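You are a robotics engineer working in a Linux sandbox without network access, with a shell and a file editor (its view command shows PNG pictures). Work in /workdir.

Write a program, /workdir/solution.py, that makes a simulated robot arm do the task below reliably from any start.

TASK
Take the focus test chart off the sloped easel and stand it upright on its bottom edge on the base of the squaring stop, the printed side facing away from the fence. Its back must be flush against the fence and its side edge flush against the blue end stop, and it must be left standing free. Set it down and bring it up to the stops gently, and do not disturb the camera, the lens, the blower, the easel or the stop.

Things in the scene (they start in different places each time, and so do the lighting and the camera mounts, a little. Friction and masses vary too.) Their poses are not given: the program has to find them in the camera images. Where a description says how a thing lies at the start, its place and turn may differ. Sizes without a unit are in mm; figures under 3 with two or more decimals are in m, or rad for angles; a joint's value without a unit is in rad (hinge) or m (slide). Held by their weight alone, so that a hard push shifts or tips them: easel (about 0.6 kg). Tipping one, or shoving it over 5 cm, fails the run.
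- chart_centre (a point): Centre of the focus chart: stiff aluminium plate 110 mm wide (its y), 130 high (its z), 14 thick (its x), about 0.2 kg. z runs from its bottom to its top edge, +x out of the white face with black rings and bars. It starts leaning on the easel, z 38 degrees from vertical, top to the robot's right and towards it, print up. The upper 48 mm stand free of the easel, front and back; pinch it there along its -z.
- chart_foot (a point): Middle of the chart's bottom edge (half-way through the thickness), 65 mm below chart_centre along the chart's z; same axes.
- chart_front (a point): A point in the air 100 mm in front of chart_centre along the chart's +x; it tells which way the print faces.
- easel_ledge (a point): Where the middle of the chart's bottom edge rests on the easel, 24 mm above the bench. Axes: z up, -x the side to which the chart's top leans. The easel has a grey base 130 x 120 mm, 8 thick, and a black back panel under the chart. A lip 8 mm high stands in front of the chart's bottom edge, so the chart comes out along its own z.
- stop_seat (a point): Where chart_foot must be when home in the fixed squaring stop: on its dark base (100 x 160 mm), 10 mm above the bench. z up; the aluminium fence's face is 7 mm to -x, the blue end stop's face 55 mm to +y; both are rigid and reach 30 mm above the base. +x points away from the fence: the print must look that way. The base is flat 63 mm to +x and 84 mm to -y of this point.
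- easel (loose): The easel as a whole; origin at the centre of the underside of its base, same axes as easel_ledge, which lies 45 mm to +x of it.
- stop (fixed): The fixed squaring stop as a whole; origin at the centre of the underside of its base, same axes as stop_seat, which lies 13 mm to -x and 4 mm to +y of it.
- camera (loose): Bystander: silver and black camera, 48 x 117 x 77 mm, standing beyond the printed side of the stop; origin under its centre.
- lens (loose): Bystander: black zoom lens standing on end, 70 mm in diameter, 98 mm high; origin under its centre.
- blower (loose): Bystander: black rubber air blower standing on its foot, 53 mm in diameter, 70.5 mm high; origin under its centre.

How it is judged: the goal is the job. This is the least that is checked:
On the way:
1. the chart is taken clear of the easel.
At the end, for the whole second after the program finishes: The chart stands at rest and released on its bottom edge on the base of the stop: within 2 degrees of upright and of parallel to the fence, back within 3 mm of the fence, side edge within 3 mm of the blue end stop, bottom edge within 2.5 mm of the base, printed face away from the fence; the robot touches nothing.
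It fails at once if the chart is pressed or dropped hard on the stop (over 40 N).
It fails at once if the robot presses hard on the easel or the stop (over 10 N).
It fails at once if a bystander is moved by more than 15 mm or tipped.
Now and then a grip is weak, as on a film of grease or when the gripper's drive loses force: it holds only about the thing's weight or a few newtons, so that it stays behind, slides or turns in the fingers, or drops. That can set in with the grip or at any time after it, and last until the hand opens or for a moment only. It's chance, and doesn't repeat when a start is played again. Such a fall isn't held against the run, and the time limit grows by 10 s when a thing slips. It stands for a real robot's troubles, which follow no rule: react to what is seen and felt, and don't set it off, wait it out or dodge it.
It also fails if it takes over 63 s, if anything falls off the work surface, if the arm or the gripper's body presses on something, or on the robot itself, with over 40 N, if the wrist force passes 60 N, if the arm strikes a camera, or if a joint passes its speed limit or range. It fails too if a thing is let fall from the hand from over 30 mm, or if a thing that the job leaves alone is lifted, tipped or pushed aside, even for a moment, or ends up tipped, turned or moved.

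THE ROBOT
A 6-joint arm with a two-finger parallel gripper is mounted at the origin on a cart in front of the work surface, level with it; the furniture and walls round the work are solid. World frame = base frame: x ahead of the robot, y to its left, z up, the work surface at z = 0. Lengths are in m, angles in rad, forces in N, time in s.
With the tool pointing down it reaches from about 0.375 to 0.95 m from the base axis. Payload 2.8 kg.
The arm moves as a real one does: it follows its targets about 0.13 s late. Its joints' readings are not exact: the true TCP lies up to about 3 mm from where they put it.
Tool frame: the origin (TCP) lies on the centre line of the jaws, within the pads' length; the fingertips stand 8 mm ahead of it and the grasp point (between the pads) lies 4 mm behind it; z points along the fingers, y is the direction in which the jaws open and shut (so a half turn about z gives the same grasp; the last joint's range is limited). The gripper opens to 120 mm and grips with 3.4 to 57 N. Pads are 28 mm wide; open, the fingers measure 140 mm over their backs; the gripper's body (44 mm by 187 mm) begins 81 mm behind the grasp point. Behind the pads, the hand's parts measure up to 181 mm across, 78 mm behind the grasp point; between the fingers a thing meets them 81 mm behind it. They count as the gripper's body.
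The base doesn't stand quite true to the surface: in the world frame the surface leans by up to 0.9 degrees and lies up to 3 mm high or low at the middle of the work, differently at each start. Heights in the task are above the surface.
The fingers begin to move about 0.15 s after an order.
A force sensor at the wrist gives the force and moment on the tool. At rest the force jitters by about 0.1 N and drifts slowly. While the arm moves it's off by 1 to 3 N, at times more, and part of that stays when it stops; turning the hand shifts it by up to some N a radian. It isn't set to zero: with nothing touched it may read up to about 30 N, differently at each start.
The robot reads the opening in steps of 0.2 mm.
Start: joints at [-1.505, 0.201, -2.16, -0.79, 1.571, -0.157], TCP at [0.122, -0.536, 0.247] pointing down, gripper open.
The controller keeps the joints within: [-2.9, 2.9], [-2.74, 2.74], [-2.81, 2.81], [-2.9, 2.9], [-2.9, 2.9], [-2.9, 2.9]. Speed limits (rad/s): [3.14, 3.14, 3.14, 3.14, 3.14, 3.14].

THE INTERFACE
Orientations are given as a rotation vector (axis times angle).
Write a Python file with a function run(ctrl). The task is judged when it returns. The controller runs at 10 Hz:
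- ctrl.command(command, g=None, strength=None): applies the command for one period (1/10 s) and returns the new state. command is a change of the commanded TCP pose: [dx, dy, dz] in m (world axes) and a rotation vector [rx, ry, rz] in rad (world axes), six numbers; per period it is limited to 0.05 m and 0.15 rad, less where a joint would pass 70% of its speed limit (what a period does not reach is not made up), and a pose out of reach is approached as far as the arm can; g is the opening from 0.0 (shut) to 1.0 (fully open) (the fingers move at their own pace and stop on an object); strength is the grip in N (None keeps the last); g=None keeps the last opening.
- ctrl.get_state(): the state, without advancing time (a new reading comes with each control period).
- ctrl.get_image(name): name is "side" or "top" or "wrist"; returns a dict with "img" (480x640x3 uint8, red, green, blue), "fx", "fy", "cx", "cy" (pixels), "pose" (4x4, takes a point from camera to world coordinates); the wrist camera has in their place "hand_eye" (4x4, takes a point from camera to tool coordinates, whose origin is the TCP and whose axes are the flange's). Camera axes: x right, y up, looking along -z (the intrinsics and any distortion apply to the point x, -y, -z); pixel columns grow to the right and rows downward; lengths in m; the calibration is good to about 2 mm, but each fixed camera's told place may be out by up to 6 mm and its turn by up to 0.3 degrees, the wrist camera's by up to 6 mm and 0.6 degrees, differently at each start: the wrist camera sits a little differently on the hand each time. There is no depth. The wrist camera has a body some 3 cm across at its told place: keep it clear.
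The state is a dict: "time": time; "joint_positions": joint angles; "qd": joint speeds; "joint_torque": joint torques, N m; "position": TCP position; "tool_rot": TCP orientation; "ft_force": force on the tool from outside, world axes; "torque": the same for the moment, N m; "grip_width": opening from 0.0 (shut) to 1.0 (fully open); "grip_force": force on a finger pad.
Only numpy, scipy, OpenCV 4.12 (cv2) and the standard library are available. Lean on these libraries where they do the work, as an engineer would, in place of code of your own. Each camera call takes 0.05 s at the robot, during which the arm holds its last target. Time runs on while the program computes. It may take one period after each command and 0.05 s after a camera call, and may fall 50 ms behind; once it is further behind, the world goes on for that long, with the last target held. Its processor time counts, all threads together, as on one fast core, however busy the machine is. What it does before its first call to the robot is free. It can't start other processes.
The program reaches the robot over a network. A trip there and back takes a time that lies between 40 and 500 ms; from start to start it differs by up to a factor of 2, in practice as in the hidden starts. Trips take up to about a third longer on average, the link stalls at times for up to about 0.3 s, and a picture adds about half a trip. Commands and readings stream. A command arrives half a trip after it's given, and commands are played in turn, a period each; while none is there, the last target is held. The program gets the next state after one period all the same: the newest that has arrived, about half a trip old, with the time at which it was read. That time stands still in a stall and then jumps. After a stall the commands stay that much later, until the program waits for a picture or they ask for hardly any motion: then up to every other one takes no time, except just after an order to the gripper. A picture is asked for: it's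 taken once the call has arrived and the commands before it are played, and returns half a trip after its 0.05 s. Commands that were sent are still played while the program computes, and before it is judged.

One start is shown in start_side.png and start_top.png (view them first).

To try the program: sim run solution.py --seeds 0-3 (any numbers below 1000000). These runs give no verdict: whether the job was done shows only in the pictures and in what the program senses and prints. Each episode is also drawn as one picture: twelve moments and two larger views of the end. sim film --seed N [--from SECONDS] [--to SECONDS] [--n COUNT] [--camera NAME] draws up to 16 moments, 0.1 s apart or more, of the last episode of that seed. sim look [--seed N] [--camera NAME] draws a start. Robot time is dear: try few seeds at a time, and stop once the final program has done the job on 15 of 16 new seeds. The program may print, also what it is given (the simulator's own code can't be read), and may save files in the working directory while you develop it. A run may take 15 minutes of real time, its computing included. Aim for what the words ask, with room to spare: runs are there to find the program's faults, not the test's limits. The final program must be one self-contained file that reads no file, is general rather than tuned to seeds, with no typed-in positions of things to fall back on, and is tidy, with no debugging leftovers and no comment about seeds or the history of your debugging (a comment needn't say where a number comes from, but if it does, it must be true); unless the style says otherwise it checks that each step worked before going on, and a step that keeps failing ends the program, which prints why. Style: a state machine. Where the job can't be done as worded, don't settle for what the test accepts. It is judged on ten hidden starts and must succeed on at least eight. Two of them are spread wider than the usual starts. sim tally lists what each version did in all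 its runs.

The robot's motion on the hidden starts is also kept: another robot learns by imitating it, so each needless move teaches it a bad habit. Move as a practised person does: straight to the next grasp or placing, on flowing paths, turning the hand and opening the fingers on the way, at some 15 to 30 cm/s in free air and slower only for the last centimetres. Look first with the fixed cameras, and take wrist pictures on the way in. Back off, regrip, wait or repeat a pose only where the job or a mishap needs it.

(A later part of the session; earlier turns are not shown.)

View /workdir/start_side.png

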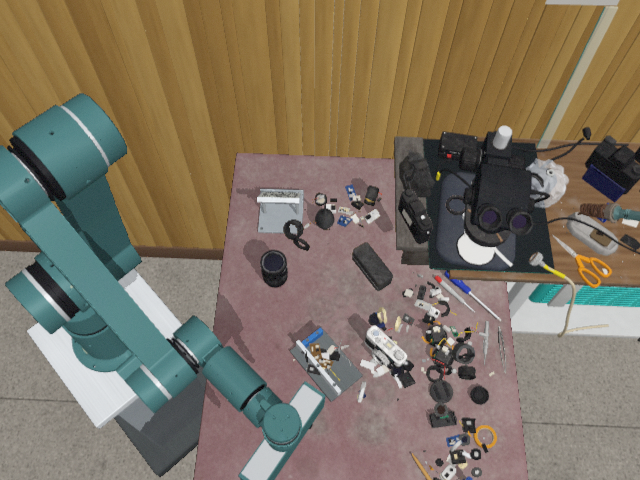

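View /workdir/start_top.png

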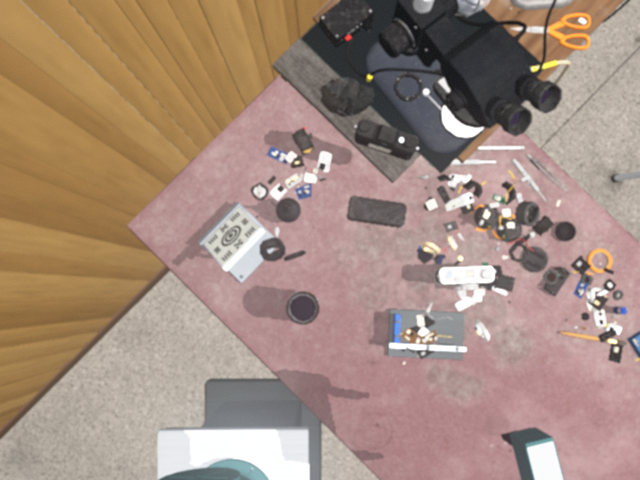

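```bash
cd /workdir && wc -l core.py models.py arm.py job.py && cat core.py models.py
```

```bash
cd /workdir && cat arm.py; cat build.py harness.py t8.py
```

```bash
cd /workdir && cat job.py
```

```text
  212 core.py
  330 models.py
  162 arm.py
  487 job.py
 1191 total
import copy
import itertools
from collections import Counter, namedtuple

import cv2
import numpy as np
from scipy.optimize import least_squares
from scipy.spatial.transform import Rotation

cv2.setNumThreads(1)
MM, DEG = 1e-3, np.pi / 180


# ------------------------------------------------------------------ geometry

def pose(xyz=(0, 0, 0), rotvec=(0, 0, 0)):
    T = np.eye(4)
    T[:3, :3] = cv2.Rodrigues(np.array(rotvec, float))[0]
    T[:3, 3] = xyz
    return T


def shift(x=0.0, y=0.0, z=0.0):
    """A translation given in mm."""
    return pose(np.array([x, y, z]) * MM)


def turn(x=0.0, y=0.0, z=0.0):
    """A rotation vector given in rad."""
    return pose(rotvec=(x, y, z))


def nudge(T, v):
    """T moved by a translation and a rotation vector in its own axes."""
    return T @ pose(v[:3], v[3:6])


inv = np.linalg.inv


def apply(T, points):
    return points @ T[:3, :3].T + T[:3, 3]


def rotvec(T):
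    return Rotation.from_matrix(T[:3, :3]).as_rotvec()


def sigmas(mm, deg):
    return np.r_[np.broadcast_to(mm, 3) * MM, np.broadcast_to(deg, 3) * DEG]


def grid(*axes):
    return np.stack(np.meshgrid(*axes, indexing="ij"), -1).reshape(-1, len(axes))


def span(half, step):
    return np.arange(-half, half + step / 2, step)


Box = namedtuple("Box", "lo hi")


def box(x, y, z):
    """A box from its three ranges in mm."""
    return Box(*(np.array([x, y, z], float).T * MM))


def blocked(points, eye, solid):
    """Which of the points the box hides from the eye."""
    ray = points - eye
    ray[np.abs(ray) < 1e-9] = 1e-9
    a, b = (solid.lo - eye) / ray, (solid.hi - eye) / ray
    enter, leave = np.minimum(a, b).max(1), np.maximum(a, b).min(1)
    return (enter < leave - 1e-3) & (enter < 0.997) & (leave > 0)


# -------------------------------------------------------------------- vision
# An edge model has a row per sample: point, tangent, and the colour step
# expected from its left side to its right side (zero: any step).

ANY, LIGHTER = np.zeros(3), np.ones(3) / np.sqrt(3)
EDGE_NOISE = 0.7  # pixels


def line(a, b, step=ANY, pitch=3 * MM):
    a, b = np.asarray(a, float), np.asarray(b, float)
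    length = np.linalg.norm(b - a)
    n = max(2, int(length / pitch))
    along = (np.arange(n)[:, None] + 1) / (n + 1)
    return np.hstack([a + along * (b - a), np.tile(np.r_[(b - a) / length, step], (n, 1))])


def box_edges(solid, eye, thin=0.008):
    """The edges of a box seen from the eye, less creases that lie too close to the outline."""
    corners, rows = np.array(solid), []
    size = solid.hi - solid.lo
    for k in range(3):
        i, j = (k + 1) % 3, (k + 2) % 3
        for si, sj in itertools.product((0, 1), repeat=2):
            a = np.empty(3)
            a[[i, j, k]] = corners[si, i], corners[sj, j], solid.lo[k]
            b = a + np.eye(3)[k] * size[k]
            view = eye - (a + b) / 2
            view /= view @ view
            seen = view[i] * (2 * si - 1) * size[j], view[j] * (2 * sj - 1) * size[i]
            if max(seen) > 0 and not 0 < min(seen) < thin:
                rows.append(line(a, b, pitch=min(3 * MM, size[k] / 10)))
    return np.vstack(rows)


def hues(rgb):
    """Redness, blueness and a little brightness: colours that a shadow hardly changes."""
    red, green, blue = np.moveaxis(np.log(np.asarray(rgb, np.float32) + 12), -1, 0)
    return 100 * np.stack([2 * (red - green), 1.5 * (blue - green), green], -1)


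class Shot:
    """A picture with its intrinsics and the camera's pose in the world. Frames passed in are object-to-camera."""

    def __init__(self, data, camera=None):
        self.img = cv2.GaussianBlur(data["img"].astype(np.float32), (0, 0), 0.7)
        self.focal = np.array([data["fx"], -data["fy"]])
        self.centre = np.array([data["cx"], data["cy"]])
        self.pose = data.get("pose", camera)

    def in_hues(self):
        other = copy.copy(self)
        other.img = hues(self.img)
        return other

    def pixels(self, points):
        return self.centre + self.focal * points[..., :2] / -points[..., 2:]

    def shows(self, points):
        uv = self.pixels(points)
        return np.all((uv > 2) & (uv < np.array(self.img.shape[1::-1]) - 3), axis=1)

    def sample(self, uv):
        return cv2.remap(self.img, uv.astype(np.float32), None, cv2.INTER_LINEAR,
                         borderMode=cv2.BORDER_REPLICATE)

    def on_level(self, uv, z):
        """World points at height z under the given pixels."""
        rays = np.c_[(uv - self.centre) / self.focal, -np.ones(len(uv))] @ self.pose[:3, :3].T
        return self.pose[:3, 3] + rays * (z - self.pose[2, 3]) / rays[:, 2:]

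    def correlate(self, frames, points, colours):
        """How well the coloured points match the picture in each of the frames."""
        frames = np.asarray(frames, np.float32)
        local = (frames[:, :3].reshape(-1, 4) @ np.c_[points, np.ones(len(points))].T.astype(np.float32))
        x, y, z = local.reshape(len(frames), 3, -1).transpose(1, 0, 2)
        (fx, fy), (cx, cy) = self.focal.tolist(), self.centre.tolist()
        seen = self.sample(np.dstack([cx - fx * x / z, cy - fy * y / z]))
        seen -= np.einsum("nmc->nc", seen)[:, None] / len(points)
        seen = seen.reshape(len(frames), -1)
        model = (colours - colours.mean(0)).ravel().astype(np.float32)
        score = seen @ model / np.sqrt(np.einsum("nm,nm->n", seen, seen) + 25 * model.size)
        return score / np.linalg.norm(model)

    def best(self, poses, template):
        """The world pose in which the template matches best, and its score."""
        score = self.correlate(inv(self.pose) @ poses, *template)
        return poses[score.argmax()], float(score.max())

    def match(self, frame, edges, reach, faintest):
        """Look across each edge sample for the picture's edge: points, normals, offsets, found."""
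        points = apply(frame, edges[:, :3])
        uv = self.pixels(points)
        along = self.pixels(apply(frame, edges[:, :3] + MM * edges[:, 3:6])) - uv
        along /= np.linalg.norm(along, axis=1, keepdims=True) + 1e-9
        normal = along[:, ::-1] * [-1, 1]
        steps = span(reach + 1, 0.5)
        across = uv[:, None] + steps[:, None] * normal[:, None]
        profile = sum(self.sample(across + side * along[:, None]) for side in (-1.5, 0, 1.5)) / 3
        slope = profile[:, 2:] - profile[:, :-2]
        strength = np.where(edges[:, 6:].any(1)[:, None], np.einsum("nmc,nc->nm", slope, edges[:, 6:]),
                            np.linalg.norm(slope, axis=2))
        left, mid, right = strength[:, :-2], strength[:, 1:-1], strength[:, 2:]
        peak = (mid >= left) & (mid > right) & (mid > faintest)
        merit = peak * np.sqrt(np.clip(mid, 0, 60)) * np.exp(-(steps[2:-2] / reach) ** 2)
        at = np.arange(len(uv)), merit.argmax(1)
        fine = 0.25 * (left[at] - right[at]) / np.minimum(left[at] - 2 * mid[at] + right[at], -1e-6)
        found = peak[at] & self.shows(points)
        offset = (uv * normal).sum(1) + steps[2:-2][at[1]] + fine
        return edges[found, :3], normal[found], offset[found], found


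def fit_edges(shot, edges, frame, sigma, reaches, faintest=4.5):
    """Fit parameters x, of prior spread sigma, so that the edges in frame(x) lie on the picture's.

    Returns x and which of the samples ended on an edge.
    """
    def misfit(x, points, normals, offsets):
        return (shot.pixels(apply(frame(x), points)) * normals).sum(1) - offsets

    def residual(u, matches, scale):
        r = misfit(u * sigma, *matches) / scale
        return np.r_[np.sign(r) * np.sqrt(np.log1p(r * r)) * scale / EDGE_NOISE, u]

    u = np.zeros(len(sigma))
    if len(edges) == 0:
        return u, np.zeros(0, bool)
    for reach in reaches:
        *matches, found = shot.match(frame(u * sigma), edges, reach, faintest)
        u = least_squares(residual, u, args=(matches, max(0.4, reach / 4)), max_nfev=5, ftol=1e-2).x
    found[found] = np.abs(misfit(u * sigma, *matches)) < 0.9
    return u * sigma, found


def share(agree):
    return agree.sum() / max(1, agree.size)
from core import *

# -------------------------------------------------------------------- models
# Lengths in mm. The chart's frame is chart_centre, the stop's is stop_seat.

CHART = box((-7, 7), (-55, 55), (-65, 65))
PLATE = box((-7, 6), (-55, 55), (-65, 65))
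PAPER = box((6, 7), (-52, 52), (-62, 62))
PRINT_X = 7.1
PRINT_RINGS = (26, 21, 16, 11, 6)
PRINT_MARKS = (
    [(sy * y, sz * 45, 1.5, 9) for sy in (-1, 1) for sz in (-1, 1) for y in (24, 30, 36, 42)]
    + [(sy * 40, z, 6, 1.5) for sy in (-1, 1) for z in (-9, -3, 3, 9)]
    + [(y, sz * 45 + z, 3, 3) for sz in (-1, 1) for y, z in ((0, 0), (6, 6), (6, -6), (-6, 6), (-6, -6))]
)  # centre y, centre z, half width, half height
EASEL_LEAN, LEDGE_HEIGHT, SEAT_HEIGHT = 38 * DEG, 24, 10

BASE = box((-37, 63), (-84, 76), (-10, 0))
FENCE = box((-17, -7), (-84, 76), (0, 30))
END_STOP = box((-7, 53), (55, 67), (0, 30))
STOP = BASE, FENCE, END_STOP
BENCH_COLOUR = 185, 135, 135

JAW_SPAN = 120
# Outline of one finger in tool axes, y counted from its pad, and the front edge of the palm.
FINGER_OUTLINE = (((12, 2.5, 8), (12, 7.5, 8)), ((12, 9.2, 7), (12, 11.3, -66)),
                  ((-14, 0.1, -40), (-14, 0.1, 3)), ((-12, 0, 5.1), (9, 0, 5.1)),
                  ((15.3, 13, -76), (15.3, 27, -76)))
PALM_EDGE = (18.6, -35, -91), (18.6, 35, -91)
PALM = box((-200, 20), (-100, 100), (-140, -90))  # with a margin


def print_template(blur, pitch):
    """Points on the print and their colours, blurred as a camera would see them."""
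    y, z = np.meshgrid(span(55, 0.5), span(65, 0.5), indexing="ij")
    black = sum(np.hypot(y, z) < r for r in PRINT_RINGS) % 2 == 1
    for cy, cz, hy, hz in PRINT_MARKS:
        black |= (abs(y - cy) < hy + 0.1) & (abs(z - cz) < hz + 0.1)
    white = cv2.GaussianBlur(1.0 - black, (0, 0), 2 * blur)
    keep = np.s_[14:-14:int(2 * pitch), 14:-14:int(2 * pitch)]
    y, z, white = y[keep].ravel(), z[keep].ravel(), white[keep].ravel()
    return np.c_[np.full_like(y, PRINT_X), y, z] * MM, np.outer(white, (1, 1, 1))


def print_edges():
    rows = []
    for cy, cz, hy, hz in PRINT_MARKS:
        ring = [np.array([PRINT_X, cy + a * hy, cz + b * hz]) * MM
                for a, b in ((-1, -1), (1, -1), (1, 1), (-1, 1))]
        rows += [line(ring[k - 1], ring[k], LIGHTER, 5 * MM) for k in range(4)
                 if np.linalg.norm(ring[k - 1] - ring[k]) > 4 * MM]
    for k, r in enumerate(PRINT_RINGS[:2]):
        for a in np.linspace(0, 2 * np.pi, 24, endpoint=False):
            c, s = np.cos(a), np.sin(a)
            rows.append([np.r_[np.array([PRINT_X, r * c, r * s]) * MM, 0, -s, c, LIGHTER * (-1) ** k]])
    return np.vstack(rows)


def stop_template():
    """Points on the stop and on the bench round it, and their rough colours."""
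    def patch(xs, ys, z, colour):
        return np.array([(x, y, z, *colour) for x in xs for y in ys], float)

    along, across = np.arange(-78, 75, 8), np.arange(-32, 62, 10)
    grey, bench = (125, 128, 130), BENCH_COLOUR
    rows = np.vstack([patch((-14.5, -12, -9.5), along, 30, (245, 245, 240)),
                      patch(np.arange(-3, 52, 4), (58, 61, 64), 30, (55, 125, 220)),
                      patch(np.arange(0, 52, 5), (55,), 6, (45, 95, 170)),
                      patch(np.arange(0, 52, 5), (51,), 0, grey),
                      patch(np.arange(0, 52, 5), (74,), 0, grey),
                      patch((-32, -23, 3, 20, 40, 58), along[:-4], 0, grey),
                      patch((-44, 70), along, -10, bench), patch(across, (-91, 86), -10, bench)])
    return rows[:, :3] * MM, rows[:, 3:]


def back_template():
    """Points on the chart's bare back and on the bench round it, and their rough hues."""
    def ring(y, z):
        return ([(-7, side * y, v) for side in (-1, 1) for v in np.linspace(-55, 55, 8)]
                + [(-7, v, side * z) for side in (-1, 1) for v in np.linspace(-45, 45, 7)])

    plate = ring(51, 61) + [(-7, y, z) for y, z in grid(span(36, 18), span(44, 22))]
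    bench = ring(62, 72) + ring(70, 80)
    colours = [(205, 207, 200)] * len(plate) + [BENCH_COLOUR] * len(bench)
    return np.array(plate + bench) * MM, hues(colours)


def finger_edges(opening):
    rows = []
    for ends in FINGER_OUTLINE:
        a, b = (np.array(ends) + (0, opening / 2, 0)) * MM
        pitch = np.linalg.norm(b - a) / 9
        rows += [line(a, b, -LIGHTER, pitch), line(b * (1, -1, 1), a * (1, -1, 1), -LIGHTER, pitch)]
    return np.vstack(rows)


def hand_boxes(opening):
    """The hand's parts that hide things from the wrist camera, with a margin."""
    inner, outer = opening / 2 - 0.5, opening / 2 + 12
    return [box((-15, 14), (inner, outer), (-90, 9)), box((-15, 14), (-outer, -inner), (-90, 9)),
            box((-200, 17), (-100, 100), (-140, -75))]


def in_view(points, frame, occluders):
    """Which points of an object are hidden by none of the (frame, box) pairs."""
    clear = np.ones(len(points), bool)
    for other, solid in occluders:
        back = inv(other)
        clear &= ~blocked(apply(back @ frame, points), back[:3, 3], solid)
    return clear


def solid_edges(solids, frame, occluders):
    """The visible edges of an object made of boxes."""
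    edges = np.vstack([box_edges(solid, inv(frame)[:3, 3]) for solid in solids])
    return edges[in_view(edges[:, :3], frame, occluders + [(frame, solid) for solid in solids])]


def chart_edges(frame, occluders):
    """The chart's visible edges; on the printed side the paper's edge stands for the plate's."""
    edges = solid_edges([PLATE, PAPER], frame, occluders)
    glued = np.isclose(edges[:, 0], PAPER.lo[0])
    on_paper = np.all(np.abs(edges[:, 1:3]) <= PAPER.hi[1:] + 1e-6, axis=1)
    return edges[~(glued & (on_paper | (edges[:, 4] != 0))) & ~(on_paper & (edges[:, 3] != 0))]


PRINT_ROUGH, PRINT_FAR, PRINT_NEAR = print_template(3.5, 6), print_template(2.2, 4), print_template(1.5, 4)
PRINT_EDGES, STOP_TEMPLATE, BACK_TEMPLATE = print_edges(), stop_template(), back_template()


# ---------------------------------------------------------------- perception

def best_of(results):
    """The best of some (pose, score) pairs."""
    return max(results, key=lambda result: result[1])


def placements(places, yaws, local=np.eye(4)):
    """World frames for every pair of a place and a turn about the vertical."""
    frames = np.tile([turn(z=yaw) @ local for yaw in yaws], (len(places), 1, 1))
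    frames[:, :3, 3] += np.repeat(places, len(yaws), axis=0)
    return frames


def search_near(shot, guess, template, reach, step, yaw_reach, yaw_step):
    """Best match among level shifts (mm) and turns (degrees) of a guess, and its score."""
    places = guess[:3, 3] + grid(span(reach, step), span(reach, step), [0]) * MM
    frames = placements(places, span(yaw_reach, yaw_step) * DEG, pose(rotvec=rotvec(guess)))
    return shot.best(frames, template)


def peaks(response, count):
    """Pixels of the strongest local maxima."""
    v, u = np.nonzero(response >= cv2.dilate(response, np.ones((5, 5))))
    order = np.argsort(-response[v, u])[:count]
    return np.c_[u, v][order].astype(float)


def polish(shot, guess, template, sigma):
    """Best match in a shrinking cloud of poses round a guess, and its score."""
    rng = np.random.default_rng(0)
    for scale in 0.75 ** np.arange(8):
        cloud = rng.normal(size=(160, 6)) * sigma
        steps = np.tile(np.eye(4), (len(cloud) + 1, 1, 1))
        steps[1:, :3, 3] = scale * cloud[:, :3]
        steps[1:, :3, :3] = Rotation.from_rotvec(scale * cloud[:, 3:]).as_matrix()
        guess, score = shot.best(guess @ steps, template)
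    return guess, score


def find_print(shot, lean, height):
    """The chart, print up, at a given lean and centre height (mm).

    Every dark dot on white is tried as the bullseye.
    """
    grey = shot.img.min(2)
    dot = shot.focal[0] * 2 * PRINT_RINGS[-1] * MM / shot.pose[2, 3]  # pixels
    dots = cv2.morphologyEx(grey, cv2.MORPH_BLACKHAT, np.ones((int(dot / 2) * 2 + 3,) * 2))
    white = cv2.blur(grey, (int(4.5 * dot),) * 2)
    dots = cv2.GaussianBlur(dots, (0, 0), dot / 5) * (white / 255) ** 2
    face = turn(y=-lean) @ shift(x=-PRINT_X)
    places = shot.on_level(peaks(dots, 90), height * MM - face[2, 3])
    frames = placements(places, np.arange(0, 360, 8) * DEG, face)
    order = np.argsort(-shot.correlate(inv(shot.pose) @ frames, *PRINT_ROUGH))
    rough, _ = best_of(search_near(shot, frame, PRINT_FAR, 3, 1.5, 4, 4) for frame in frames[order[:8]])
    return search_near(shot, rough, PRINT_FAR, 2, 1, 3, 1)


def find_stop(shot):
    """The stop in a fixed camera's picture: every blue spot is tried as the end stop."""
    blue = cv2.GaussianBlur(shot.img[..., 2] - shot.img[..., 0], (0, 0), 4)
    centre = (END_STOP.lo + END_STOP.hi) / 2 / MM
    places = shot.on_level(peaks(blue, 12), (SEAT_HEIGHT + 30) * MM)
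    places = (places[:, None] + grid(span(8, 8), span(8, 8), [0]) * MM).reshape(-1, 3)
    frames = placements(places, np.arange(0, 360, 8) * DEG, shift(-centre[0], -centre[1], -30))
    rough, _ = shot.best(frames, STOP_TEMPLATE)
    rough, _ = search_near(shot, rough, STOP_TEMPLATE, 12, 3, 9, 3)
    return search_near(shot, rough, STOP_TEMPLATE, 3, 1, 3, 1)


def calibrate_wrist(shot, told, opening):
    """The wrist camera's true place on the hand, from the hand's outline in its picture."""
    fingers = finger_edges(opening)
    palm = line(*np.array(PALM_EDGE) * MM, step=np.array([-0.8, 0.4, 0.4]))
    inward = np.cross(fingers[:, 3:6], told[:3, 3] - fingers[:, :3])
    inward *= 1.2 * MM / np.linalg.norm(inward, axis=1, keepdims=True)
    tries = grid(span(6, 1.2), span(6, 1.2), span(6, 2)) * MM
    frames = np.tile(inv(told), (len(tries), 1, 1))
    frames[:, :3, 3] -= tries
    score = shot.correlate(frames, np.vstack([fingers[:, :3] + inward, fingers[:, :3] - inward]),
                           np.repeat([[0, 0, 0], [1, 1, 1]], len(fingers), axis=0))
    start = inv(frames[score.argmax()])
    x, agree = fit_edges(shot, np.vstack([fingers, palm]), lambda x: inv(nudge(start, x)),
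                         sigmas(5, 0.3), (12, 6, 3, 2))
    return nudge(start, x), share(agree)


def hand_occluders(hand_eye, opening):
    return [(inv(hand_eye), solid) for solid in hand_boxes(opening)]


def fit_chart(shot, hand, guess, sigma, reaches):
    """The chart's pose from its edges, and the share that agree (of the print's, if that is in view)."""
    frame = inv(shot.pose) @ guess
    marks = PRINT_EDGES[in_view(PRINT_EDGES[:, :3], frame, hand + [(frame, PLATE)])]
    x, agree = fit_edges(shot, np.vstack([marks, chart_edges(frame, hand)]),
                         lambda x: nudge(frame, x), sigma, reaches, faintest=4.5 if len(marks) else 9)
    return nudge(guess, x), share(agree[:len(marks) or None])


def measure_print(shot, hand, guess):
    """The chart's pose from a wrist picture of its print, and the share of edges that agree."""
    seen = in_view(PRINT_NEAR[0], inv(shot.pose) @ guess, hand)
    if seen.mean() < 0.2:
        return guess, 0.0
    template = PRINT_NEAR[0][seen], PRINT_NEAR[1][seen]
    rough, _ = search_near(shot, guess, template, 20, 2, 0, 1)
    rough, _ = search_near(shot, rough, template, 2, 1, 4, 1)
    return fit_chart(shot, hand, rough, sigmas(5, (1.5, 1.0, 1.5)), (4, 3, 2, 1.5))


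def rests_on_bench(chart):
    lowest = apply(chart, grid(*np.transpose(CHART)))[:, 2].min()
    return -10 * MM < lowest < 35 * MM


def find_fallen(shot, hand, near, easel):
    """A fallen chart, flat or leaning, either face up, in a wrist picture; and the share of edges that agree."""
    loose, tinted = sigmas(10, 10), shot.in_hues()

    def print_up():
        for lean in np.array([90, 65, 40]) * DEG:
            rough, _ = find_print(shot, lean, 12 + 65 * np.cos(lean))
            rough, score = polish(shot, rough, PRINT_FAR, sigmas((8, 3, 3), (3, 9, 9)))
            if score > 0.55:
                yield fit_chart(shot, hand, rough, loose, (4, 3, 2, 1.5))

    def print_down():
        for lean, turns in ((90 * DEG, 180), (62 * DEG, 360), (40 * DEG, 360)):
            places = near * (1, 1, 0) + grid(span(210, 15), span(210, 15), [8 + 65 * np.cos(lean)]) * MM
            places = places[in_view(places, inv(shot.pose), hand) & shot.shows(apply(inv(shot.pose), places))]
            # The easel's base is a grey plate of much the same size.
            places = places[np.linalg.norm(places[:, :2] - easel[:2, 3], axis=1) > 50 * MM]
            rough, _ = tinted.best(placements(places, np.arange(0, turns, 15) * DEG, turn(y=lean)), BACK_TEMPLATE)
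            rough, score = polish(tinted, rough, BACK_TEMPLATE, sigmas((3, 6, 6), (6, 5, 5)))
            if score > 0.55:
                for spin in (0, np.pi / 2):
                    chart, _ = fit_chart(shot, hand, rough @ turn(x=spin), sigmas(20, 20), (16, 12, 8, 5))
                    yield fit_chart(shot, hand, chart, loose, (4, 2))

    best = easel, 0.0
    for found in itertools.chain(print_up(), print_down()):
        if rests_on_bench(found[0]):
            best = best_of([best, found])
        if best[1] > 0.78:
            break
    return best


def measure_stop(shot, hand, guess, chart):
    """The stop's pose from a wrist picture past the held chart, and the share of edges that agree."""
    view = inv(shot.pose)
    hiding = hand + [(view @ chart, Box(CHART.lo - MM, CHART.hi + MM))]
    rough, tinted = guess, shot.in_hues()
    for reach, step, yaw_reach in ((15, 3, 0), (3, 1, 2)):
        seen = in_view(STOP_TEMPLATE[0], view @ rough, hiding + [(view @ rough, solid) for solid in STOP])
        template = STOP_TEMPLATE[0][seen], hues(STOP_TEMPLATE[1][seen])
        rough, _ = search_near(tinted, rough, template, reach, step, yaw_reach, 1)
    edges = solid_edges(STOP, view @ rough, hiding)
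    blue_across = (edges[:, 3] != 0) & (edges[:, 1] > 50 * MM) & (edges[:, 1] < 70 * MM)
    best = guess, 0.0
    for start in (rough @ shift(y=y) for y in (0, 4, -4, 8, -8)):
        x, agree = fit_edges(shot, edges, lambda x: view @ nudge(start, x),
                             sigmas(4, (0.4, 0.4, 1.5)), (4, 3, 2, 1.5))
        fit = min(share(agree), share(agree[blue_across]))
        if fit > best[1]:
            best = nudge(start, x), fit
        if fit > 0.75:
            break
    return best


def measure_hold(shot, hand_eye, guess, sigma, reaches):
    """The pinched chart's pose in tool axes, and the shares of its edges that agree:
    along the top, across the top corner, across the bottom corner and down the side."""
    view = inv(hand_eye)
    edges = chart_edges(view @ guess, [(view, PALM)])
    top, across = edges[:, 2] > 0, (edges[:, 3] != 0) & (edges[:, 1] < 0)
    x, agree = fit_edges(shot, edges, lambda x: view @ nudge(guess, x), sigma, reaches)
    groups = top & (edges[:, 4] != 0), top & across, ~top & across, ~top & (edges[:, 5] != 0)
    held, shares = nudge(guess, x), np.array([share(agree[group]) for group in groups])
    if (inv(held) @ hand_eye)[1, 3] > CHART.lo[1] - 4 * MM:
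        shares[2:] = 0.55  # the side is seen edge-on or not at all, and tells nothing either way
    return held, shares


def check_hold(shot, hand_eye, expected):
    """The pinched chart's pose in tool axes, whether it has slipped, and how well it was made out."""
    _, shares = measure_hold(shot, hand_eye, expected, sigmas((0.3, 1, 1), (0.4, 0.15, 0.15)), (4, 2))
    best = expected, False, shares.mean()
    to_beat = shares.mean() + 0.14  # a faint edge alone is no sign of a slip
    for angle, slide in itertools.product((0, 6, -6, 13, -13, 21, -21, 30, -30), (3, 13, 25)):
        if to_beat > 0.9:
            break
        guess = expected @ shift(z=48) @ turn(x=angle * DEG) @ shift(z=-48 - slide)
        held, shares = measure_hold(shot, hand_eye, guess, sigmas((0.3, 1.5, 8), (3, 0.15, 0.15)), (8, 4, 2))
        merit = shares.mean() - 0.35 * np.linalg.norm(rotvec(inv(expected) @ held))
        if merit > to_beat:
            best, to_beat = (held, True, shares.mean()), merit
    return best
```

```text
from models import *

# -------------------------------------------------------------------- motion

PERIOD = 0.1
START_JOINTS = (-1.505, 0.201, -2.16, -0.79, 1.571, -0.157)
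JOINT_RANGE = np.array([2.9, 2.74, 2.81, 2.9, 2.9, 2.9])
SHOULDER, UPPER_ARM, FOREARM, OFFSET, WRIST, HAND = 329.9, 419.3, 369.0, 86.2, 200.0, 232.1  # mm
TURN_SPEED, JOINT_SPEED = 0.9, 1.4  # rad/s


def wrist_frame(q):
    """The frame of the fourth joint."""
    return (shift(z=SHOULDER) @ turn(z=q[0]) @ turn(y=q[1]) @ shift(z=UPPER_ARM) @ turn(y=-q[2])
            @ shift(y=OFFSET, z=FOREARM) @ turn(y=q[3]))


def forward(q):
    """The tool's pose for the given joint angles."""
    return (wrist_frame(q) @ shift(z=WRIST) @ turn(z=q[4]) @ shift(y=-HAND)
            @ turn(y=-q[5]) @ turn(x=np.pi / 2) @ turn(z=np.pi / 2))


def joints(tool):
    """The joint angles for a tool pose, in the posture the arm starts in."""
    x, y, z = (tool @ shift(z=-HAND))[:3, 3] / MM
    q1 = np.arctan2(y, x) - np.arcsin(min(1, OFFSET / np.hypot(x, y)))
    ax, ay, az = -turn(z=-q1)[:3, :3] @ tool[:3, 2]
    q5, pitch = np.arccos(ay), np.pi / 2 - np.arctan2(-ax, az)
    out = x * np.cos(q1) + y * np.sin(q1) - WRIST * np.sin(pitch)
    up = z - SHOULDER - WRIST * np.cos(pitch)
    bend = np.arccos(np.clip((out**2 + up**2 - UPPER_ARM**2 - FOREARM**2) / (2 * UPPER_ARM * FOREARM), -1, 1))
    q2 = np.arctan2(out, up) - np.arctan2(FOREARM * np.sin(bend), UPPER_ARM + FOREARM * np.cos(bend))
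    q = np.array([q1, q2, -bend, pitch - q2 - bend, q5, 0])
    rest = inv(forward(q)) @ tool
    q[5] = np.arctan2(rest[1, 0], rest[0, 0])
    return q


def between(a, b, part):
    """The pose this part of the way from a to b, on a straight line.

    A wide turn follows the joints, so that the last one goes the way its range allows.
    """
    qa, qb = joints(a), joints(b)
    if abs(qb[5] - qa[5]) > 2:
        T = forward(qa + part * (qb - qa))
    else:
        T = pose(rotvec=part * rotvec(b @ inv(a))) @ a
    T[:3, 3] = a[:3, 3] + part * (b[:3, 3] - a[:3, 3])
    return T


def reachable(tool):
    """Whether the joints reach the pose, with the wrist clear of the bench and of the arm's own base."""
    q = joints(tool)
    x, y, z = wrist_frame(q)[:3, 3]
    return (np.all(np.abs(q) < JOINT_RANGE - 0.04) and np.hypot(x, y) > 0.16 and z > 0.12
            and np.linalg.norm(forward(q)[:3, 3] - tool[:3, 3]) < MM)


def smooth_path(start, legs, blend):
    """Poses, one per period, along (pose, speed) legs, with rounded corners and soft ends."""
    poses, times, q = [start], [0.0], joints(start)
    for goal, speed in legs:
        first = poses[-1]
        for part in np.linspace(0.2, 1, 5):
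            last, here = poses[-1], between(first, goal, part)
            before, q = q, joints(here)
            poses.append(here)
            times.append(times[-1] + max(np.linalg.norm(here[:3, 3] - last[:3, 3]) / speed,
                                         np.linalg.norm(rotvec(here @ inv(last))) / TURN_SPEED,
                                         np.abs(q - before).max() / JOINT_SPEED, 0.01))
    quats = Rotation.from_matrix([T[:3, :3] for T in poses]).as_quat()
    quats[1:] *= np.cumprod(np.sign((quats[1:] * quats[:-1]).sum(1)))[:, None]
    knots = np.c_[[T[:3, 3] for T in poses], quats]
    lags, weights = np.linspace(0, blend, 15), np.hanning(15) / np.hanning(15).sum()
    clock = np.linspace(0, times[-1] + blend, round((times[-1] + blend) / PERIOD) + 1)[1:]
    points = np.array([np.interp(clock[:, None] - lags, times, k) @ weights for k in knots.T]).T
    return [pose(p, r) for p, r in zip(points[:, :3], Rotation.from_quat(points[:, 3:]).as_rotvec())]


class Arm:
    """Keeps the commanded tool pose and streams paths."""

    def __init__(self, ctrl):
        self.ctrl = ctrl
        self.state = ctrl.get_state()
        self.target = forward(START_JOINTS)
        self.strength = None  # N; goes out with the next command
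        self.sent_strength = None

    @property
    def tool(self):
        return pose(self.state["position"], self.state["tool_rot"])

    @property
    def opening(self):
        return self.state["grip_width"] * JAW_SPAN

    @property
    def lag(self):
        return np.linalg.norm(self.state["position"] - self.target[:3, 3])

    def step(self, target=None, opening=None):
        target = self.target if target is None else target
        change = np.r_[target[:3, 3] - self.target[:3, 3], rotvec(target @ inv(self.target))]
        g = None if opening is None else min(1.0, float(opening) / JAW_SPAN)
        strength = None if self.strength == self.sent_strength else self.strength
        self.state = self.ctrl.command(change, g, strength)
        self.target, self.sent_strength = target, self.strength

    def move(self, legs, opening=None, blend=0.5, unless=lambda: False, coast=True):
        """Follow the legs, the fingers moving on the way.

        False if `unless` cut the move short; the arm then coasts to a stop, or stops where it is.
        """
        poses, start = smooth_path(self.target, legs, blend), self.opening
        for k, target in enumerate(poses, 1):
            pace = target[:3, 3] - self.target[:3, 3]
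            width = None if opening is None else np.interp(k, (0, 0.7 * len(poses)), (start, opening))
            self.step(target, width)
            if unless():
                for part in (0.5, 0.2):
                    self.step(pose(part * pace) @ self.target if coast else self.tool)
                return False
        return True

    def close(self, strength):
        """Shut the fingers until they grip or meet."""
        self.strength = strength
        for _ in range(20):
            self.step(opening=0)
            if self.opening < 3 or self.state["grip_force"] > 0.8 * strength:
                return

    def open(self, opening):
        """Open the fingers, and wait until they have let go."""
        free = min(self.opening + 6, opening - 2)
        for _ in range(20):
            self.step(opening=opening)
            if self.opening > free:
                return

    def settle(self, speed=0.018):
        """Hold the target until the tool has all but stopped on it.

        If it never gets there, the controller has cut a command short, so the target is taken anew.
        """
        for _ in range(15):
            before = self.state
            self.step()
            lapse = self.state["time"] - before["time"]
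            moved = np.linalg.norm(self.state["position"] - before["position"])
            if lapse > 0 and moved < speed * lapse and self.lag < 3.5 * MM:
                return
        self.target = self.tool

    def picture(self, name):
        data = self.ctrl.get_image(name)
        self.state = self.ctrl.get_state()
        return data
import sys,re
main=sys.argv[1]
body=''.join(re.sub(r'^from (core|models|arm) import \*\n','\n',open(f).read(),flags=re.M) for f in ['core.py','models.py','arm.py',main])
open('dev.py','w').write(body+open('harness.py').read())

import pickle as _pk
class _Spy:
    def __init__(s,c): s.c=c;s.log=[];s.pics=[];s.notes={};s.name=None;s.f=None
    def _w(s,*x): _pk.dump(x,s.f);s.f.flush()
    def _open(s):
        if s.f is None:
            import time;s.name='/workdir/d/r_%d.pkl'%(time.time_ns()//1000%10**11);s.f=open(s.name,'wb');print('LOG',s.name)
    def command(s,c,g=None,strength=None):
        st=s.c.command(c,g,strength);s._open();s._w('cmd',np.array(c),g,strength,st);return st
    def get_state(s): return s.c.get_state()
    def get_image(s,n):
        d=s.c.get_image(n);s._open();s._w('pic',n,d,s.c.get_state());return d
    def note(s,k,v): s._w('note',k,v)
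_run=run
def run(ctrl): _run(_Spy(ctrl))
def _show(v):
    if isinstance(v,np.ndarray) and v.shape==(4,4): v=np.r_[v[:3,3]*1e3,Rotation.from_matrix(v[:3,:3]).as_euler('ZYX',degrees=True)]
    return np.array2string(np.asarray(v)*1,precision=2,suppress_small=True,floatmode='maxprec',max_line_width=200)
def DBG(tag,**k):
    _S._w('note',tag,{a:np.array(b) for a,b in k.items()},_S.c.get_state()['time'])
    if tag!='seat': print('%5.1f'%_S.c.get_state()['time'],tag,*['%s=%s'%(a,_show(b)) for a,b in k.items()])
def run(ctrl):
    global _S
    _S=_Spy(ctrl);_run(_S);_S.get_image('top')
from lg import *
import models;models.VERB=1;models.show=show
from job import *
I=[]
for f,ks in (('21240090172',(2,3,4)),('21372254146',(3,4,5)),('21372223895',(2,)),('21372335525',(2,3,4,5,6))):
    L=load(f);W=wrists(L);N={}
    for e in L:
        if e[0]=='note': N.setdefault(e[1],e[2])
    he=N['survey']['he'];ez=N['survey']['chart']@shift(z=-65)@turn(y=EASEL_LEAN)@shift(x=-45,z=-24)
    for k in ks:
        if k>=len(W):continue
        d,s=W[k];T=toolof(s);S=Shot(d,T@he);t=time.process_time();hand=hand_occluders(he,s['grip_width']*120)
        c,fit=find_fallen(S,hand,N['search']['last'][:3,3],ez);print(f,k,show(c),round(fit,2),round(time.process_time()-t,2))
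        F=inv(S.pose)@c;im=draw(S,[(F,chart_edges(F,hand))],1);cv2.putText(im,'%.2f'%fit,(10,460),0,1,(255,255,255),2);I.append(im)
while len(I)%3:I.append(I[0]*0)
cv2.imwrite('z.png',np.vstack([np.hstack(I[i:i+3]) for i in range(0,len(I),3)]))
L=load('21372223895');N={e[1]:e[2] for e in L if e[0]=='note'};c=N['search']['chart'];c=c if c[1,1]>0 else c@turn(x=np.pi);he=N['survey']['he']
for g in side_grips(c):
    st=N['survey']['stop']@shift(26,-16,65)@g;tk=c@g
    print(show(g)[4],joints(tk),wrist_frame(joints(tk))[2,3].round(2),(tk@he)[2,3].round(3),joints(st),(st@he)[2,3].round(3))
```

```text
from arm import *

# ----------------------------------------------------------------------- job

# The tool in the chart's frame when pinching the top edge, the camera on the chart's -y side.
PINCH = shift(z=33) @ turn(x=np.pi) @ turn(z=np.pi / 2)
FREE, NEAR, SLOW, CREEP = 0.27, 0.14, 0.05, 0.02  # m/s
TOUCH_GRIP, CARRY_GRIP, FIRM_GRIP = 5.0, 20.0, 50.0  # N
SEATING_GRIP = 11.0  # N: yields long before the stop is pressed hard
CARRY_HEIGHT = 122  # mm, the chart's foot over the seat: clears the lens
OVER_STOP = 78, 45, CARRY_HEIGHT  # mm: the camera sees fence and end stop past the chart
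SHORT_OF_HOME = np.array([3.0, -3.0, 5.0])  # mm: where feeling for the stops begins
FOOT_LEVER = 0.28  # m, from the force sensor to where the stops touch the chart
BASE_TOUCH, BUMP = 2.2, 8.0  # N
MAX_VISITS = 5


class GiveUp(Exception):
    pass


def lean_of(chart):
    """How far the chart leans back from upright (negative: onto its print)."""
    return np.arctan2(chart[2, 0], chart[2, 2])


def at_height(tool, z):
    return pose((0, 0, z - tool[2, 3])) @ tool


def in_plane(held):
    """The nearest hold that flat pads allow: the chart may only slide and turn in its own plane."""
    offset = PINCH @ held
    return inv(PINCH) @ pose(offset[:3, 3] * (0, 1, 1), rotvec(offset) * (1, 0, 0))


def viewpoint(chart, ahead, tilt):
    """A tool pose just off the chart's top edge from which the wrist camera sees the print."""
    return chart @ shift(x=ahead, z=105) @ turn(y=tilt * DEG) @ shift(z=-33) @ PINCH


def pinch_legs(chart):
    """Onto the chart's top edge, the hand turning in line with it on the way."""
    above = chart @ shift(z=80) @ turn(y=9 * DEG) @ shift(z=-33) @ PINCH
    return [(above, NEAR), (chart @ shift(z=14) @ PINCH, NEAR), (chart @ PINCH, SLOW)]


def carry_legs(chart, held, goal):
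    """Out along the chart's own z, up while tipping it towards upright, and across to the goal."""
    def drawn(out, tipped):
        foot = chart @ shift(x=out / 25, z=out - 65)
        return foot @ turn(y=tipped * lean_of(chart)) @ shift(z=65) @ inv(held)

    out, high = drawn(40, 0.16), drawn(40, 0.6)
    high[:3, 3] = out[0, 3], out[1, 3], max(out[2, 3], goal[2, 3] - 5 * MM)
    return [(drawn(14, 0), SLOW), (out, NEAR), (high, FREE), (goal, FREE)]


def side_grips(chart):
    """Tool poses in the frame of a lying chart that take it by its side edges, the handiest first.

    The hand slants towards the top edge, so it is still above the chart when that stands upright.
    """
    face = np.sign(chart[2, 0])
    raised = 90 - abs(lean_of(chart)) / DEG
    for slant in sorted((15, 22, 26, 30, 38, 46, 55), key=lambda a: abs(a - raised - 25)):
        tips = 8 * np.cos(slant * DEG) + 14 * np.sin(slant * DEG)
        grip = shift(x=face * (tips - 4.5), z=38) @ turn(y=-face * (90 + slant) * DEG)
        yield from (grip, grip @ turn(z=np.pi))


class Job:
    """The state machine: each state does one step, checks it and returns the next state.

    survey > approach > pinch > grip > carry > aim > lower > square > set_down > release > verify
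    is the usual way; the other states deal with slips.
    """

    def __init__(self, ctrl):
        self.arm = Arm(ctrl)
        self.hand_eye = self.stop = self.easel = None
        self.chart = None  # where the chart was last known to be
        self.held = None  # the chart's pose in tool axes
        self.trusted = True  # nothing has slipped and every stop was felt since the last grip
        self.side_grip = None
        self.visits = Counter()

    def run(self):
        state = self.survey
        while state is not None:
            self.visits[state.__name__] += 1
            if self.visits[state.__name__] > MAX_VISITS:
                raise GiveUp(f"the step '{state.__name__}' keeps failing")
            state = state()

    # Senses, frames and moves that several states share

    def report(self, text):
        print(f"{self.arm.state['time']:5.1f} s  {text}")

    def wrist_shot(self):
        """A wrist picture taken at rest, and the parts of the hand that hide things in it."""
        arm = self.arm
        arm.settle()
        data = arm.picture("wrist")
        return Shot(data, arm.tool @ self.hand_eye), hand_occluders(self.hand_eye, arm.opening)

    def lost(self):
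        """Whether the fingers are empty. Keeps track of the chart, and grips harder if the grip fades."""
        arm = self.arm
        if arm.opening < 9:
            return True
        if arm.state["grip_force"] > 1:
            self.chart = arm.tool @ self.held
        if arm.strength == CARRY_GRIP and self.grip_is_weak():
            arm.strength, self.trusted = FIRM_GRIP, False
        return False

    def grip_is_weak(self):
        return self.arm.state["grip_force"] < 0.75 * CARRY_GRIP

    def bump_guard(self, limit):
        """A test for whether the force on the tool has changed by over the limit from now."""
        start = self.arm.state["ft_force"]
        return lambda: np.linalg.norm(self.arm.state["ft_force"] - start) > limit

    def load(self):
        """Push of the fence, the end stop and the base on the chart (N, with the sensor's offsets).

        The sideways pushes are read from the moments, which are much less noisy than the forces.
        """
        force, moment = (self.arm.state[key] @ self.stop[:3, :3] for key in ("ft_force", "torque"))
        return np.array([-moment[1] / FOOT_LEVER, -moment[0] / FOOT_LEVER, force[2]])

    def foot_at(self, x, y, z):
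        """The tool pose that holds the chart square with its foot this far (mm) from the seat."""
        return self.stop @ shift(x, y, z + 65) @ inv(self.held)

    def from_seat(self, chart):
        """The pose of the chart's foot relative to the seat."""
        return inv(self.stop) @ chart @ shift(z=-65)

    def foot(self):
        """Where the held chart's foot is, in mm from the seat."""
        return self.from_seat(self.arm.tool @ self.held)[:3, 3] / MM

    def over_base(self):
        """Whether the chart is upright over the stop's base, facing away from the fence."""
        foot = self.from_seat(self.chart)
        x, y, _ = foot[:3, 3] / MM
        return -4 < x < 56 and -60 < y < 6 and np.linalg.norm(rotvec(foot)) < 25 * DEG

    def past_easel(self, point):
        """How far a point lies beyond the easel, seen from the stop (the wall is there), and that direction."""
        way = (self.easel[:3, 3] - self.stop[:3, 3]) * (1, 1, 0)
        way /= np.linalg.norm(way)
        return (point - self.easel[:3, 3]) @ way, way

    def short_of_home(self):
        return SHORT_OF_HOME * (1 if self.trusted else 2)

    def lift(self, legs, blend):
        """Lift the chart along the legs. Returns the state that deals with a slip, if there is one."""
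        rest = self.chart

        def trouble():
            barely_lifted = np.linalg.norm(self.chart[:3, 3] - rest[:3, 3]) < 12 * MM
            return self.lost() or (barely_lifted and not self.trusted)

        if self.arm.move(legs, blend=blend, unless=trouble):
            return None
        if not self.lost():
            self.chart = rest
            return self.regrip
        if np.linalg.norm(self.chart[:2, 3] - rest[:2, 3]) > 50 * MM or self.over_base():
            return self.dropped
        self.report("the chart has stayed behind")
        self.chart = rest
        return self.approach

    def feel_down(self, travel):
        """Lower the chart by up to `travel` mm until the base bears it. False if it is not felt."""
        arm, loads = self.arm, []
        for _ in range(int(travel / 0.6)):
            loads.append(self.load()[2])
            if self.lost():
                break
            if loads[-1] - np.median(loads[:3]) > BASE_TOUCH:
                DBG('down',foot=self.foot())
                arm.step(at_height(arm.target, arm.tool[2, 3] + 0.2 * MM))
                return True
            arm.step(shift(z=-0.6) @ arm.target)
        return False

    # The usual way

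    def survey(self):
        """Find the chart and the stop with the fixed cameras, and calibrate the wrist camera."""
        top, wrist = Shot(self.arm.picture("top")), self.arm.picture("wrist")
        self.hand_eye, hand_fit = calibrate_wrist(Shot(wrist), wrist["hand_eye"], self.arm.opening)
        self.chart, chart_fit = find_print(top, EASEL_LEAN, LEDGE_HEIGHT + 65 * np.cos(EASEL_LEAN))
        self.stop, stop_fit = find_stop(top)
        DBG('survey',chart=self.chart,stop=self.stop,fits=np.array([hand_fit,chart_fit,stop_fit]),he=self.hand_eye)
        if stop_fit < 0.65:
            self.stop, stop_fit = best_of([(self.stop, stop_fit), find_stop(Shot(self.arm.picture("side")))])
        if min(hand_fit, chart_fit, stop_fit) < 0.45:
            self.report(f"poor match: hand {hand_fit:.2f}, chart {chart_fit:.2f}, stop {stop_fit:.2f}")
            return self.survey
        self.easel = self.chart @ shift(z=-65) @ turn(y=EASEL_LEAN) @ shift(x=-45, z=-LEDGE_HEIGHT)
        return self.approach

    def approach(self):
        """Fly to just short of the chart and measure it from its print."""
        self.arm.move([(viewpoint(self.chart, 22, 24), FREE)], opening=60)
        chart, fit = measure_print(*self.wrist_shot(), self.chart)
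        DBG('approach',chart=chart,fit=fit)
        if fit < 0.5:
            self.report("the chart is not where it was expected")
            return self.search
        if self.visits["approach"] == 1:
            # The top camera misplaces the stop by about as much as the chart.
            self.stop[:2, 3] += chart[:2, 3] - self.chart[:2, 3]
        self.chart = chart
        return self.pinch

    def pinch(self):
        """Slide the open fingers over the chart's top edge."""
        self.arm.move(pinch_legs(self.chart), opening=38, blend=0.4)
        return self.grip

    def grip(self):
        """Close the fingers once they are centred on the plate, so as not to push it about."""
        arm = self.arm
        for _ in range(10):
            arm.step(opening=23)
            if abs((inv(self.chart) @ arm.tool)[0, 3]) < 0.8 * MM and arm.lag < 3 * MM:
                break
        DBG('pinch',err=inv(self.chart@PINCH)@arm.tool)
        arm.strength = TOUCH_GRIP
        for opening in (18, 15, 12):
            arm.step(opening=opening)
        arm.close(CARRY_GRIP)
        DBG('pinched',o=arm.opening,f=arm.state['grip_force'],F=arm.state['ft_force'])
        if abs(arm.opening - 14) > 4:
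            self.report("the fingers did not close on the chart")
            arm.open(60)
            arm.move([(self.chart @ shift(z=55) @ PINCH, NEAR)])
            return self.approach
        self.held, self.trusted = in_plane(inv(arm.tool) @ self.chart), True
        if self.grip_is_weak():
            return self.regrip
        return self.shift_over if self.over_base() else self.carry

    def carry(self):
        """Take the chart off its rest and over the stop, turning it upright on the way."""
        return self.lift(carry_legs(self.chart, self.held, self.foot_at(*OVER_STOP)), 0.5) or self.aim

    def aim(self):
        """Measure the stop, and the chart in the fingers, in one wrist picture."""
        arm = self.arm
        shot, hand = self.wrist_shot()
        if self.lost():
            return self.dropped
        held, moved, hold_fit = check_hold(shot, self.hand_eye, self.held)
        DBG('hold',change=inv(self.held)@held,moved=moved,fit=hold_fit)
        if moved:
            self.report("the chart has moved in the fingers")
            self.held, self.trusted, arm.strength = in_plane(held), False, FIRM_GRIP
        stop, stop_fit = measure_stop(shot, hand, self.stop, arm.tool @ self.held)
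        DBG('aim',guess=self.stop,stop=stop,fit=stop_fit)
        if min(stop_fit, hold_fit) < 0.42:
            self.report("the stop or the held chart can't be made out: looking from another place")
            arm.move([(self.stop @ shift(12, -10) @ inv(self.stop) @ arm.target, NEAR)])
            return self.aim
        self.stop = stop
        return self.lower

    def lower(self):
        """Bring the chart down inside the corner, a little short of fence, end stop and base."""
        arm, short, bumped = self.arm, self.short_of_home(), self.bump_guard(BUMP)
        legs = [(self.foot_at(34, 2, CARRY_HEIGHT - 16), FREE), (self.foot_at(*short + (9, -7, 50)), FREE),
                (self.foot_at(*short + (2, -2, 14)), NEAR), (self.foot_at(*short), SLOW)]
        if arm.move(legs, blend=0.4, unless=lambda: self.lost() or bumped(), coast=False):
            return self.square
        if self.lost():
            return self.dropped
        self.report("the chart touched something on the way down")
        over = self.foot_at(*OVER_STOP)
        arm.move([(at_height(arm.target, over[2, 3] - 10 * MM), NEAR), (over, NEAR)])
        return self.aim

    def square(self):
        """Feel for the fence and the end stop, the chart's foot just clear of the base."""
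        arm, short, inward = self.arm, self.short_of_home(), np.array([-1, 1])
        depth, height, limit = short[:2] * inward, short[2], short[0] + 2
        floor, felt, grounded, loads = height - 1.5, np.zeros(2, bool), False, []
        arm.strength = SEATING_GRIP
        while not self.lost():
            loads.append(self.load())
            fence, end, base = loads[-1] - np.mean(loads[:3], axis=0)
            foot = self.foot()
            if base > BASE_TOUCH and not grounded:
                floor, grounded, self.trusted = foot[2] + 2.5, True, False
            # Rubbing along one stop, or on the base, must not pass for touching the other.
            rub = 0.7 + 0.5 * max(base - 1, 0)
            touching = np.array([fence > rub + 0.4 * max(end, 0), end > rub + 0.5 * max(fence, 0)])
            depth = np.where(touching & ~felt, foot[:2] * inward + (0.3, 0.1), depth)
            felt |= touching
            DBG('seat',depth=depth,h=height,foot=foot,load=(fence,end,base),felt=felt)
            going = ~felt & (depth < limit)
            depth, height = depth + 0.6 * going, max(height - 0.5, floor)
            arm.step(self.foot_at(*depth * inward, height))
            if not going.any():
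                self.trusted &= felt.all()
                DBG('squared',foot=foot,felt=felt,grounded=grounded)
                return self.set_down
        return self.dropped

    def set_down(self):
        """Lower the chart along the stops until the base bears it."""
        if self.feel_down(self.foot()[2] + 12):
            return self.release
        if self.lost():
            return self.dropped
        self.report("the base was not felt, though the chart must be on it: the grip is sliding")
        self.trusted = False
        return self.release

    def release(self):
        """Let go and draw the fingers off the top edge."""
        arm = self.arm
        self.chart = self.stop @ shift(*self.foot()[:2].clip(-3, 3), 65)
        arm.open(60)
        arm.move([(shift(z=48) @ arm.target, NEAR), (viewpoint(self.chart, 40, 16), NEAR)], blend=0.4)
        return self.verify

    def verify(self):
        """Check in a wrist picture that the chart stands in the corner."""
        chart, fit = measure_print(*self.wrist_shot(), self.chart)
        foot = self.from_seat(chart)
        DBG('verify',off=foot,fit=fit,trusted=self.trusted)
        if fit < 0.4:
            self.report("the chart is not standing at the stop")
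            return self.search
        self.chart = chart
        (x, y, z), askew = foot[:3, 3] / MM, np.abs(rotvec(foot)) / DEG
        slack = 2.2 if self.trusted else 1.6
        if max(x, -y) > slack or z > 7 or askew[2] > 0.7 * slack or askew.max() > 2.5:
            self.report(f"{x:.1f} mm off the fence, {-y:.1f} mm off the end stop, "
                        f"{askew.max():.1f} degrees askew: squaring it again")
            return self.pinch
        self.report("the chart stands in the corner of the stop")
        return None

    # After a slip

    def regrip(self):
        """The grip gave way at once: ease the chart back onto its rest and grip afresh."""
        arm = self.arm
        self.report("the grip is weak: gripping again")
        arm.strength = TOUCH_GRIP
        arm.move([(self.chart @ inv(self.held), SLOW)], blend=0.3)
        arm.settle()
        arm.open(24)
        return self.grip

    def shift_over(self):
        """Lift a chart that already stands on the base just clear of it, and bring it near the corner."""
        x, y, z = self.foot()
        short = self.short_of_home() + (0, 0, max(z, 0))
        legs = [(self.foot_at(x + 1, y - 1, short[2] + 1), SLOW), (self.foot_at(*short), SLOW)]
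        return self.lift(legs, 0.3) or self.square

    def dropped(self):
        """The fingers are empty. A chart that fell straight down at the stop may still be standing."""
        arm, foot = self.arm, self.from_seat(self.chart)
        self.report("the chart has slipped out of the fingers")
        x, y, _ = foot[:3, 3] / MM
        if np.hypot(x, y) > 110 or np.linalg.norm(rotvec(foot)) > 12 * DEG:
            return self.search
        self.chart = self.stop @ shift(x, y, 65 if x < BASE.hi[0] / MM else 65 - SEAT_HEIGHT)
        self.trusted = False
        view = viewpoint(self.chart, 40, 16)
        arm.move([(at_height(arm.target, max(arm.target[2, 3], view[2, 3])), NEAR), (view, NEAR)], opening=60)
        return self.verify

    def search(self):
        """Look down from above where the chart was last known to be, and pick a way to take it."""
        arm, last = self.arm, self.chart
        glance = ((0, 0), (0, -100), (-70, 0), (0, 90), (60, -40))[self.visits["search"] - 1]
        spot = last[:3, 3] * (1, 1, 0)
        spot *= max(1, 0.43 / np.linalg.norm(spot))
        lookout = pose(spot + (0, 0, 0.24), rotvec(self.stop)) @ shift(*glance) @ shift(y=45) @ PINCH
        beyond, way = self.past_easel(lookout[:3, 3])
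        lookout[:3, 3] -= max(beyond, 0) * way
        rise = at_height(arm.target, max(arm.target[2, 3], 0.2))
        arm.move([(rise, NEAR), (lookout, FREE)], opening=JAW_SPAN)
        chart, fit = find_fallen(*self.wrist_shot(), spot, self.easel)
        DBG('search',chart=chart,fit=fit,last=last)
        if fit < 0.68:
            self.report("the chart can't be found")
            return self.search
        # The chart looks the same either way up. But as it topples it keeps the direction of its
        # width, and its top falls away from where it came down.
        steep = abs(chart[2, 2]) > 0.6
        away = (chart[:2, 3] - last[:2, 3]) / (150 * MM)
        if (chart[2, 2] if steep else chart[:3, 1] @ last[:3, 1] + chart[:2, 2] @ away) < 0:
            chart = chart @ turn(x=np.pi)
        self.chart = chart
        on_easel = steep and chart[2, 0] > 0 and np.linalg.norm(chart[:2, 3] - self.easel[:2, 3]) < 40 * MM
        return self.approach if on_easel or chart[2, 2] > 0.95 else self.reach_lying

    def standing_place(self):
        """Where a picked-up chart is stood on the base, turned so that the hand is beyond the stop."""
        return self.stop @ shift(26, -16, 65) @ turn(z=0 if self.side_grip[0, 2] < 0 else np.pi)

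    def side_grip_is_clear(self):
        """Whether the arm can take the chart by this grip and stand it up without meeting the bench."""
        take, stand = self.chart @ self.side_grip, self.standing_place() @ self.side_grip
        poses = take, take @ shift(z=-85), at_height(take, 0.24), stand, at_height(stand, 0.24)
        fingertips = apply(take, grid((-14, 14), (-70, 70), [8]) * MM)
        return (all(reachable(T) and (T @ self.hand_eye)[2, 3] > 0.098 for T in poses)
                and fingertips[:, 2].min() > -8 * MM
                and self.past_easel((take @ shift(z=-85 - HAND))[:3, 3])[0] < 70 * MM)

    def reach_lying(self):
        """Choose a grip on the lying chart's side edges, go above it and measure the chart closely."""
        arm = self.arm
        for self.side_grip in side_grips(self.chart):
            if self.side_grip_is_clear():
                break
        else:
            raise GiveUp("the chart lies where the arm can't take it and stand it up")
        above = self.chart @ self.side_grip @ shift(z=-85)
        arm.move([(at_height(above, 0.22), FREE), (above, NEAR)], opening=JAW_SPAN)
        chart, fit = fit_chart(*self.wrist_shot(), self.chart, sigmas(5, 3), (6, 4, 2, 1.5))
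        DBG('lying',chart=chart,fit=fit,grip=self.side_grip)
        if fit < 0.6 or not rests_on_bench(chart):
            self.report("the lying chart can't be measured")
            return self.search
        self.chart = chart
        return self.take_lying

    def take_lying(self):
        """Lower the open fingers either side of the chart and grip it."""
        arm, take = self.arm, self.chart @ self.side_grip
        bumped = self.bump_guard(5.0)
        legs = [(take @ shift(z=-60), 2 * SLOW), (take @ shift(z=-20), SLOW), (take, CREEP)]
        arm.move(legs, blend=0.4, unless=bumped, coast=False)
        arm.settle()
        if np.linalg.norm(arm.tool[:3, 3] - take[:3, 3]) < 6 * MM:
            arm.close(FIRM_GRIP)
            if abs(arm.opening - 110) < 3:
                self.held = inv(arm.tool) @ self.chart
                self.held[1, 3] = 0.0
                return self.stand_up
            arm.open(JAW_SPAN)
        self.report("the fingers could not take the lying chart")
        arm.move([(arm.target @ shift(z=-40), 2 * SLOW)])
        return self.search

    def stand_up(self):
        """Stand the chart on the free part of the base, from where it can be pinched as usual."""
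        arm, place = self.arm, self.standing_place()
        stand = place @ inv(self.held)
        legs = [(shift(z=25) @ arm.target, SLOW), (at_height(arm.target, 0.24), FREE),
                (at_height(stand, 0.24), FREE), (shift(z=28) @ stand, NEAR), (shift(z=12) @ stand, SLOW)]
        if not arm.move(legs, unless=self.lost):
            return self.search
        arm.strength = CARRY_GRIP - 2
        arm.settle()
        if not self.feel_down(24):
            self.report("the base was not felt under the chart")
            if self.lost():
                return self.search
        self.chart = place
        arm.open(JAW_SPAN)
        back = arm.target @ shift(z=-45)
        arm.move([(back, 2 * SLOW), (at_height(back, 0.21), FREE)])
        return self.approach


def run(ctrl):
    try:
        Job(ctrl).run()
    except GiveUp as reason:
        print(f"Stopped: {reason}.")
```

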